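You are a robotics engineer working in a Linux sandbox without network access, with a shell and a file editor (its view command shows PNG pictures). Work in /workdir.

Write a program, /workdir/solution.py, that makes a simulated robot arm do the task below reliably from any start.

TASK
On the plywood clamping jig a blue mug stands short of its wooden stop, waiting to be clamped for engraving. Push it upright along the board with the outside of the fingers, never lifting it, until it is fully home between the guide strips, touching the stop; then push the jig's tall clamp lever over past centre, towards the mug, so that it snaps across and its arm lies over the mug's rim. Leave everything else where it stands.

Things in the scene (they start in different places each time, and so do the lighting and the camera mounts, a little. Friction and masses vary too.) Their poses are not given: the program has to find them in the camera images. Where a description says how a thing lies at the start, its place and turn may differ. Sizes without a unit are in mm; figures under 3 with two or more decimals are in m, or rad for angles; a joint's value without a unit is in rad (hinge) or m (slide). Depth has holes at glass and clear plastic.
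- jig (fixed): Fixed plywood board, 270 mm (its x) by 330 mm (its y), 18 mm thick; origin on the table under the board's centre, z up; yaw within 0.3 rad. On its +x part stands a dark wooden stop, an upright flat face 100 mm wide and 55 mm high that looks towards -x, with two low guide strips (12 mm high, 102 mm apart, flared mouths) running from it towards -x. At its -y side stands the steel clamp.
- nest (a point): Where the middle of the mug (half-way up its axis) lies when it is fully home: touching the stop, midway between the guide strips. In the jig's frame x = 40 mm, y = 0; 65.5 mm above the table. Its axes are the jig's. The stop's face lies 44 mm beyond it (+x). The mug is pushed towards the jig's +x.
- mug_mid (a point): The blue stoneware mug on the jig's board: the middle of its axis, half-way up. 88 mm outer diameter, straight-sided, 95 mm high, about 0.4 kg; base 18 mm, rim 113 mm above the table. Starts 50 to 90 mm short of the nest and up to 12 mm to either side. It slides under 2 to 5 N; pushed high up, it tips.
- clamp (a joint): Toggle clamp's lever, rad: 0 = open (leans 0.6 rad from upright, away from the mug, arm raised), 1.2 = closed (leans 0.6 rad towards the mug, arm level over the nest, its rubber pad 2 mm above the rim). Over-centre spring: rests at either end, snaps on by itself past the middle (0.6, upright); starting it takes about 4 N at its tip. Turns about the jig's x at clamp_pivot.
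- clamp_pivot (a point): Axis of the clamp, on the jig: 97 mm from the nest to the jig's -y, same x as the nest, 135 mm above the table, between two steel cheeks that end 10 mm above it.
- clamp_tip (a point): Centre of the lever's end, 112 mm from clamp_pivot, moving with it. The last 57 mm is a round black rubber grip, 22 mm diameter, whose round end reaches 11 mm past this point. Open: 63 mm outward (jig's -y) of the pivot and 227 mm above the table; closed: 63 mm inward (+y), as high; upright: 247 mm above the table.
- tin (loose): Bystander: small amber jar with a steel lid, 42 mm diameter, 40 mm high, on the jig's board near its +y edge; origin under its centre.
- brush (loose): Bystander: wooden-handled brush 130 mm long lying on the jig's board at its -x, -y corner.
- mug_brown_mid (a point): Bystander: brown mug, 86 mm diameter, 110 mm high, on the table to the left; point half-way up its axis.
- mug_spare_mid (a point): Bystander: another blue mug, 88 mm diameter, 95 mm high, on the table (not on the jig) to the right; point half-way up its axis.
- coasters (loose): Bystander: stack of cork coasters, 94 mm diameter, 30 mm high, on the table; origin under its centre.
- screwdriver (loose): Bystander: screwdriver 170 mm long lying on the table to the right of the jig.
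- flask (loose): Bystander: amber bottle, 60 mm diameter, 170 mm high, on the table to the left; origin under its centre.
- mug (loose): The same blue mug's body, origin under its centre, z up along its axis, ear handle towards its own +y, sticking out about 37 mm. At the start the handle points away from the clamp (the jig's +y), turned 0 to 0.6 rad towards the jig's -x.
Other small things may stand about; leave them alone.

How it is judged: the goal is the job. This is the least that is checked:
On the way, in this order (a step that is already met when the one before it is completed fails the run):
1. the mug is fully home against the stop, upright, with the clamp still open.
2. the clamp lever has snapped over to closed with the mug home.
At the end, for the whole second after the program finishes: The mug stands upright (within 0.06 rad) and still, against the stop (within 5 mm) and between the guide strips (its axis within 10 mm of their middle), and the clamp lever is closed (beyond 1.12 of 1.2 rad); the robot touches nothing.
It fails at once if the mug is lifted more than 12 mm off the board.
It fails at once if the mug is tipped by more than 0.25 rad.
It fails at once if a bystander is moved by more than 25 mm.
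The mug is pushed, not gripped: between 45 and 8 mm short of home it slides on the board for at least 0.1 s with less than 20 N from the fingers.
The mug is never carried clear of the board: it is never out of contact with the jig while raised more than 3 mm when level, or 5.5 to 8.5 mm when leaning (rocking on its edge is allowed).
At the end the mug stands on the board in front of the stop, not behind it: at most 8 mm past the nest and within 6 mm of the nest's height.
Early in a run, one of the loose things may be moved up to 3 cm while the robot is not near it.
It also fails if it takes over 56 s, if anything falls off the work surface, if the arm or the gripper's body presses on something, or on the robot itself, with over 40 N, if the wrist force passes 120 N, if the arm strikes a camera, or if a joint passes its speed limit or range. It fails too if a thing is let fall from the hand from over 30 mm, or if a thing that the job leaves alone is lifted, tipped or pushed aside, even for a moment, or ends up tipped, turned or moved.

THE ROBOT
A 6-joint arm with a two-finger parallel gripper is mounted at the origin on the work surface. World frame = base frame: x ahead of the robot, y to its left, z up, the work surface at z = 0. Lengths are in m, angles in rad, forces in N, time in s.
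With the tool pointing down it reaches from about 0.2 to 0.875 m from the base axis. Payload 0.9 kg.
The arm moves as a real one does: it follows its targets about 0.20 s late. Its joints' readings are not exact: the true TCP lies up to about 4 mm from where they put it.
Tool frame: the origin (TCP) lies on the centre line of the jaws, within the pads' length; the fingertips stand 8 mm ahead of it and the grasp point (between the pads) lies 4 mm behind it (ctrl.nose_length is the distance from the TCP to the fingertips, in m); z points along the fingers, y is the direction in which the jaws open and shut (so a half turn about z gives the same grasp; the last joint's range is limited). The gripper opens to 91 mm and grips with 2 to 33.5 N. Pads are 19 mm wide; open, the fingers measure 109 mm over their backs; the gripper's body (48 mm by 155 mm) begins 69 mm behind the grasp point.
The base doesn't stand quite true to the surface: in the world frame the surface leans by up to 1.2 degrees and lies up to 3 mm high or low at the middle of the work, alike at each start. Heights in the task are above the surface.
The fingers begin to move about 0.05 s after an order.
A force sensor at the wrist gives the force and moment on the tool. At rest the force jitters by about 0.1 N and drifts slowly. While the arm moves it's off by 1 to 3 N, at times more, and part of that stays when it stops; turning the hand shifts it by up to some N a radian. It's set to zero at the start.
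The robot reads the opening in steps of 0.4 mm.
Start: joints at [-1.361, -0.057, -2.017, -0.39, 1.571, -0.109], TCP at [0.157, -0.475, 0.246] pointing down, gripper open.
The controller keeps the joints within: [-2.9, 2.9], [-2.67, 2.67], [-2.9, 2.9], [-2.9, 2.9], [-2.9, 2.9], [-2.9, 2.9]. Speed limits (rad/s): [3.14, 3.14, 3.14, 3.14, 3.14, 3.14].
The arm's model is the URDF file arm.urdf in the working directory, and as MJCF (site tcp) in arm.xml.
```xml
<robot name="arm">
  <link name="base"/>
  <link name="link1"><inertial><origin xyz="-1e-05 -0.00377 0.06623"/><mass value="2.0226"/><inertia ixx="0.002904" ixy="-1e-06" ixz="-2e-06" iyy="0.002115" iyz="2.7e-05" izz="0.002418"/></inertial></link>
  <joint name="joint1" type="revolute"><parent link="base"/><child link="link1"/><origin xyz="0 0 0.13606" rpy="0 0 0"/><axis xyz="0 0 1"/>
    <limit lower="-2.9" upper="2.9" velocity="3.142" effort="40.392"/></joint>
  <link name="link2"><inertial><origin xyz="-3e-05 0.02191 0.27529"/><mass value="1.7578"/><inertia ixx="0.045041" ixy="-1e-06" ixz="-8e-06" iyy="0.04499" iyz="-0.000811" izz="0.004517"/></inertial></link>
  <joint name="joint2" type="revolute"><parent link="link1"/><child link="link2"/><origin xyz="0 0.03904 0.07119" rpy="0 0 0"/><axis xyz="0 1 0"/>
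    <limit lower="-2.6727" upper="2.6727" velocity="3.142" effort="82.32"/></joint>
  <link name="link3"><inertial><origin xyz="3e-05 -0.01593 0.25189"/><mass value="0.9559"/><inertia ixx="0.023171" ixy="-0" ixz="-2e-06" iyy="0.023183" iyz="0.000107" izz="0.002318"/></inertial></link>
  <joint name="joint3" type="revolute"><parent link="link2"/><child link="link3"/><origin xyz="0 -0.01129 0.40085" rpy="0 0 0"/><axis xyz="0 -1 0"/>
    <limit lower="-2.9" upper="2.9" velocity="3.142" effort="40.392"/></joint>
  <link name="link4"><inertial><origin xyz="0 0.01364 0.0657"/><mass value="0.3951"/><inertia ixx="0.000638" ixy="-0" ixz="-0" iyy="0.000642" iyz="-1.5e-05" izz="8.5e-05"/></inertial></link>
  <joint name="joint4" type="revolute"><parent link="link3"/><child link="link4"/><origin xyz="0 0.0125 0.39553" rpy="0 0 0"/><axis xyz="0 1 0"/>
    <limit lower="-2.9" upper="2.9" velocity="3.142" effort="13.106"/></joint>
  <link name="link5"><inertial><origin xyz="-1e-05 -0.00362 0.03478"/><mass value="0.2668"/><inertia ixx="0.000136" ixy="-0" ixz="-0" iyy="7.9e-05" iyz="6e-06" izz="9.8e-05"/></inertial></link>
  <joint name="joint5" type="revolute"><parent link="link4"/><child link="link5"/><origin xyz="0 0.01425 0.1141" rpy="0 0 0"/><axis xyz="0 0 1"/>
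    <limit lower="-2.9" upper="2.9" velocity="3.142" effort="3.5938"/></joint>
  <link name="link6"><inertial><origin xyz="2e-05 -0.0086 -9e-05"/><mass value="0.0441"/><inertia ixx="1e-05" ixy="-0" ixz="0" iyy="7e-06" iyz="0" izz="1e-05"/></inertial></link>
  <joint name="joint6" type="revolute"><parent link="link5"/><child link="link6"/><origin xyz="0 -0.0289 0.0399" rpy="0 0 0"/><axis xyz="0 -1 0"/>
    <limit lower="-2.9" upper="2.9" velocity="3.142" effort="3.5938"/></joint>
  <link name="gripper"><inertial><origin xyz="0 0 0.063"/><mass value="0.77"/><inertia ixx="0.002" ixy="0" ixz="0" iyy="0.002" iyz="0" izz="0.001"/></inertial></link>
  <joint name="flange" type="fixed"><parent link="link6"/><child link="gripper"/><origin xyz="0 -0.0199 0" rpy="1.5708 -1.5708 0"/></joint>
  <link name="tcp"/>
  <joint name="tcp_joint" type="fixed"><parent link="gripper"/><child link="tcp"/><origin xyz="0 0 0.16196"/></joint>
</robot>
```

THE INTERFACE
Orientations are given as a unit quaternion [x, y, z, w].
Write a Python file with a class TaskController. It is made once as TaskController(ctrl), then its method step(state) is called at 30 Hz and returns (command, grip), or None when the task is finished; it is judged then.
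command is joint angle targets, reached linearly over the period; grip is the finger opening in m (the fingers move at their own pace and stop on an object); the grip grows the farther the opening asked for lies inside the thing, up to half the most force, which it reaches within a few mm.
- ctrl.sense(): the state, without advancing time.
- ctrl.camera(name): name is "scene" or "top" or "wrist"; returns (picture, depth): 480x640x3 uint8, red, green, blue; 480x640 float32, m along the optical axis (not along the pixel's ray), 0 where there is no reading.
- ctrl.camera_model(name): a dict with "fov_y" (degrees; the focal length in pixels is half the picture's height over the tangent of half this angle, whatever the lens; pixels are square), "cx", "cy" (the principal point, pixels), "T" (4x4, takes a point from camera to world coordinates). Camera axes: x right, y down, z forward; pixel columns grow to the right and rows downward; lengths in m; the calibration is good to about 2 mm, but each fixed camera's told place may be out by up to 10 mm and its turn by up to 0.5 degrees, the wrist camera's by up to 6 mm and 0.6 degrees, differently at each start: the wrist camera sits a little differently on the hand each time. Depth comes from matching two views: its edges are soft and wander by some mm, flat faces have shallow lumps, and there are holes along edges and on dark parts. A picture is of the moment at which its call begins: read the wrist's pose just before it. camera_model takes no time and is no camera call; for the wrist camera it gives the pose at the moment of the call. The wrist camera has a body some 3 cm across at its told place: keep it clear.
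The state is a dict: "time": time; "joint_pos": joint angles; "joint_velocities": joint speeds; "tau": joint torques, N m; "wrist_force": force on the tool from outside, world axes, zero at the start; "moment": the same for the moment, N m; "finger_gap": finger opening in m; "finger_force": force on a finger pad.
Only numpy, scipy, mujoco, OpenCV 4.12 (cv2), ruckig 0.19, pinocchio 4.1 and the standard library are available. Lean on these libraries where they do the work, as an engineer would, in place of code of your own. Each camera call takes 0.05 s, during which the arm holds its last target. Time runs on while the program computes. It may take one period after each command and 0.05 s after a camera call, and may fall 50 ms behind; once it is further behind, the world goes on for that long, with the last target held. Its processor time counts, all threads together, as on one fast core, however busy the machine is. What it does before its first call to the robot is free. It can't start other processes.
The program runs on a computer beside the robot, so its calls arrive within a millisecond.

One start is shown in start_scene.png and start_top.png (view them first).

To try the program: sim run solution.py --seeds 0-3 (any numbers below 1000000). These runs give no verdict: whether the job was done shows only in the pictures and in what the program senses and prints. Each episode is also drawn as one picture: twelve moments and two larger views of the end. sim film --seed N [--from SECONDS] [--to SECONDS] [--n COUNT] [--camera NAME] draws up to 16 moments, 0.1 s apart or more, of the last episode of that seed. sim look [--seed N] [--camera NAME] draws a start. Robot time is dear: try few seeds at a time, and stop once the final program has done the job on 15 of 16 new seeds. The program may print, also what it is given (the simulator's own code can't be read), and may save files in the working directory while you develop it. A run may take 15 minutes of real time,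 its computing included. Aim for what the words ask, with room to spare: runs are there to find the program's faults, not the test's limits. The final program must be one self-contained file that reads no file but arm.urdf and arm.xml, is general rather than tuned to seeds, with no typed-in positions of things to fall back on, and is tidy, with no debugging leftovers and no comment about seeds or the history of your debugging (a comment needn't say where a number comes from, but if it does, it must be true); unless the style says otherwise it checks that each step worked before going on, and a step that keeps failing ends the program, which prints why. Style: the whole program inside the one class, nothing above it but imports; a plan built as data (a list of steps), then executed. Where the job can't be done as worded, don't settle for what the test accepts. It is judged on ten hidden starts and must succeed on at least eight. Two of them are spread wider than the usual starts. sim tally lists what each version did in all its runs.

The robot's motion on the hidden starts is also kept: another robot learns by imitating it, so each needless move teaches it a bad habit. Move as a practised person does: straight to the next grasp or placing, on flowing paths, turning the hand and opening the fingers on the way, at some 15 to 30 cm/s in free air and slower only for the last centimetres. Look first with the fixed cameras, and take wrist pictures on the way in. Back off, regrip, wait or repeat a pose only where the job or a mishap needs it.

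View /workdir/start_scene.png

View /workdir/start_top.png

```bash
cd /workdir; ls -la; cat arm.xml; sim --help; nproc
```

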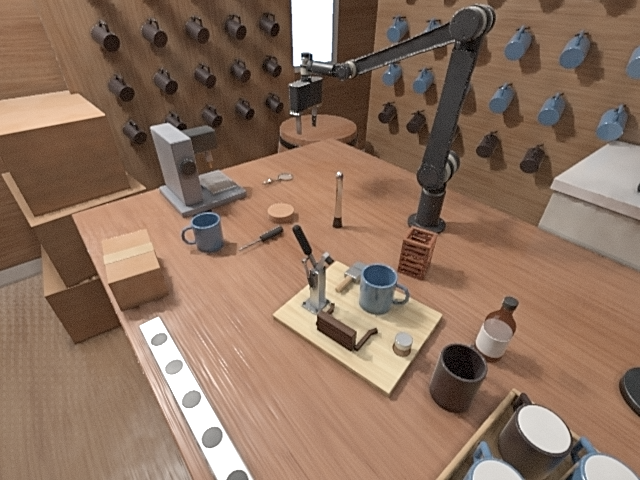

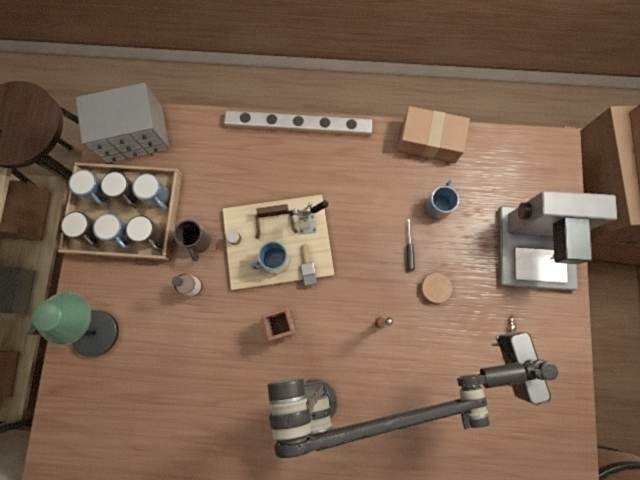

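```text
total 916
drwxr-xr-x  3 agent agent   4096 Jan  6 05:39 .
drwxr-xr-x 23 root  root    4096 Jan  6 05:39 ..
-rw-r--r--  1 agent agent   3027 Jan  1  1970 arm.urdf
-rw-r--r--  1 agent agent   2070 Jan  1  1970 arm.xml
drwxr-xr-x  2 agent agent   4096 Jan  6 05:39 pics
-rw-r--r--  1 agent agent 500677 Jan  1  1970 start_scene.png
-rw-r--r--  1 agent agent 412213 Jan  1  1970 start_top.png
<mujoco model="arm">
  <compiler angle="radian" eulerseq="XYZ"/>
  <worldbody>
    <body name="link1" pos="0 0 0.13606" euler="0 0 0">
      <joint name="joint1" axis="0 0 1" range="-2.9 2.9" armature="0.183"/>
      <inertial pos="-1e-05 -0.00377 0.06623" mass="2.0226" fullinertia="0.002904 0.002115 0.002418 -1e-06 -2e-06 2.7e-05"/>
      <body name="link2" pos="0 0.03904 0.07119" euler="0 0 0">
        <joint name="joint2" axis="0 1 0" range="-2.6727 2.6727" armature="0.322"/>
        <inertial pos="-3e-05 0.02191 0.27529" mass="1.7578" fullinertia="0.045041 0.04499 0.004517 -1e-06 -8e-06 -0.000811"/>
        <body name="link3" pos="0 -0.01129 0.40085" euler="0 0 0">
          <joint name="joint3" axis="0 -1 0" range="-2.9 2.9" armature="0.103"/>
          <inertial pos="3e-05 -0.01593 0.25189" mass="0.9559" fullinertia="0.023171 0.023183 0.002318 -0 -2e-06 0.000107"/>
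          <body name="link4" pos="0 0.0125 0.39553" euler="0 0 0">
            <joint name="joint4" axis="0 1 0" range="-2.9 2.9" armature="0.0243"/>
            <inertial pos="0 0.01364 0.0657" mass="0.3951" fullinertia="0.000638 0.000642 8.5e-05 -0 -0 -1.5e-05"/>
            <body name="link5" pos="0 0.01425 0.1141" euler="0 0 0">
              <joint name="joint5" axis="0 0 1" range="-2.9 2.9" armature="0.00705"/>
              <inertial pos="-1e-05 -0.00362 0.03478" mass="0.2668" fullinertia="0.000136 7.9e-05 9.8e-05 -0 -0 6e-06"/>
              <body name="link6" pos="0 -0.0289 0.0399" euler="0 0 0">
                <joint name="joint6" axis="0 -1 0" range="-2.9 2.9" armature="0.00328"/>
                <inertial pos="2e-05 -0.0086 -9e-05" mass="0.0441" fullinertia="1e-05 7e-06 1e-05 -0 0 0"/>
                <body name="gripper" pos="0 -0.0199 0" euler="1.5708 -1.5708 0">
                  <inertial pos="0 0 0.063" mass="0.77" diaginertia="0.002 0.002 0.001"/>
                  <site name="tcp" pos="0 0 0.16196"/>
                </body>
              </body>
            </body>
          </body>
        </body>
      </body>
    </body>
  </worldbody>
</mujoco>usage: sim [-h] {run,look,film,tally} ...

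positional arguments:
  {run,look,film,tally}

options:
  -h, --help            show this help message and exit
4
```

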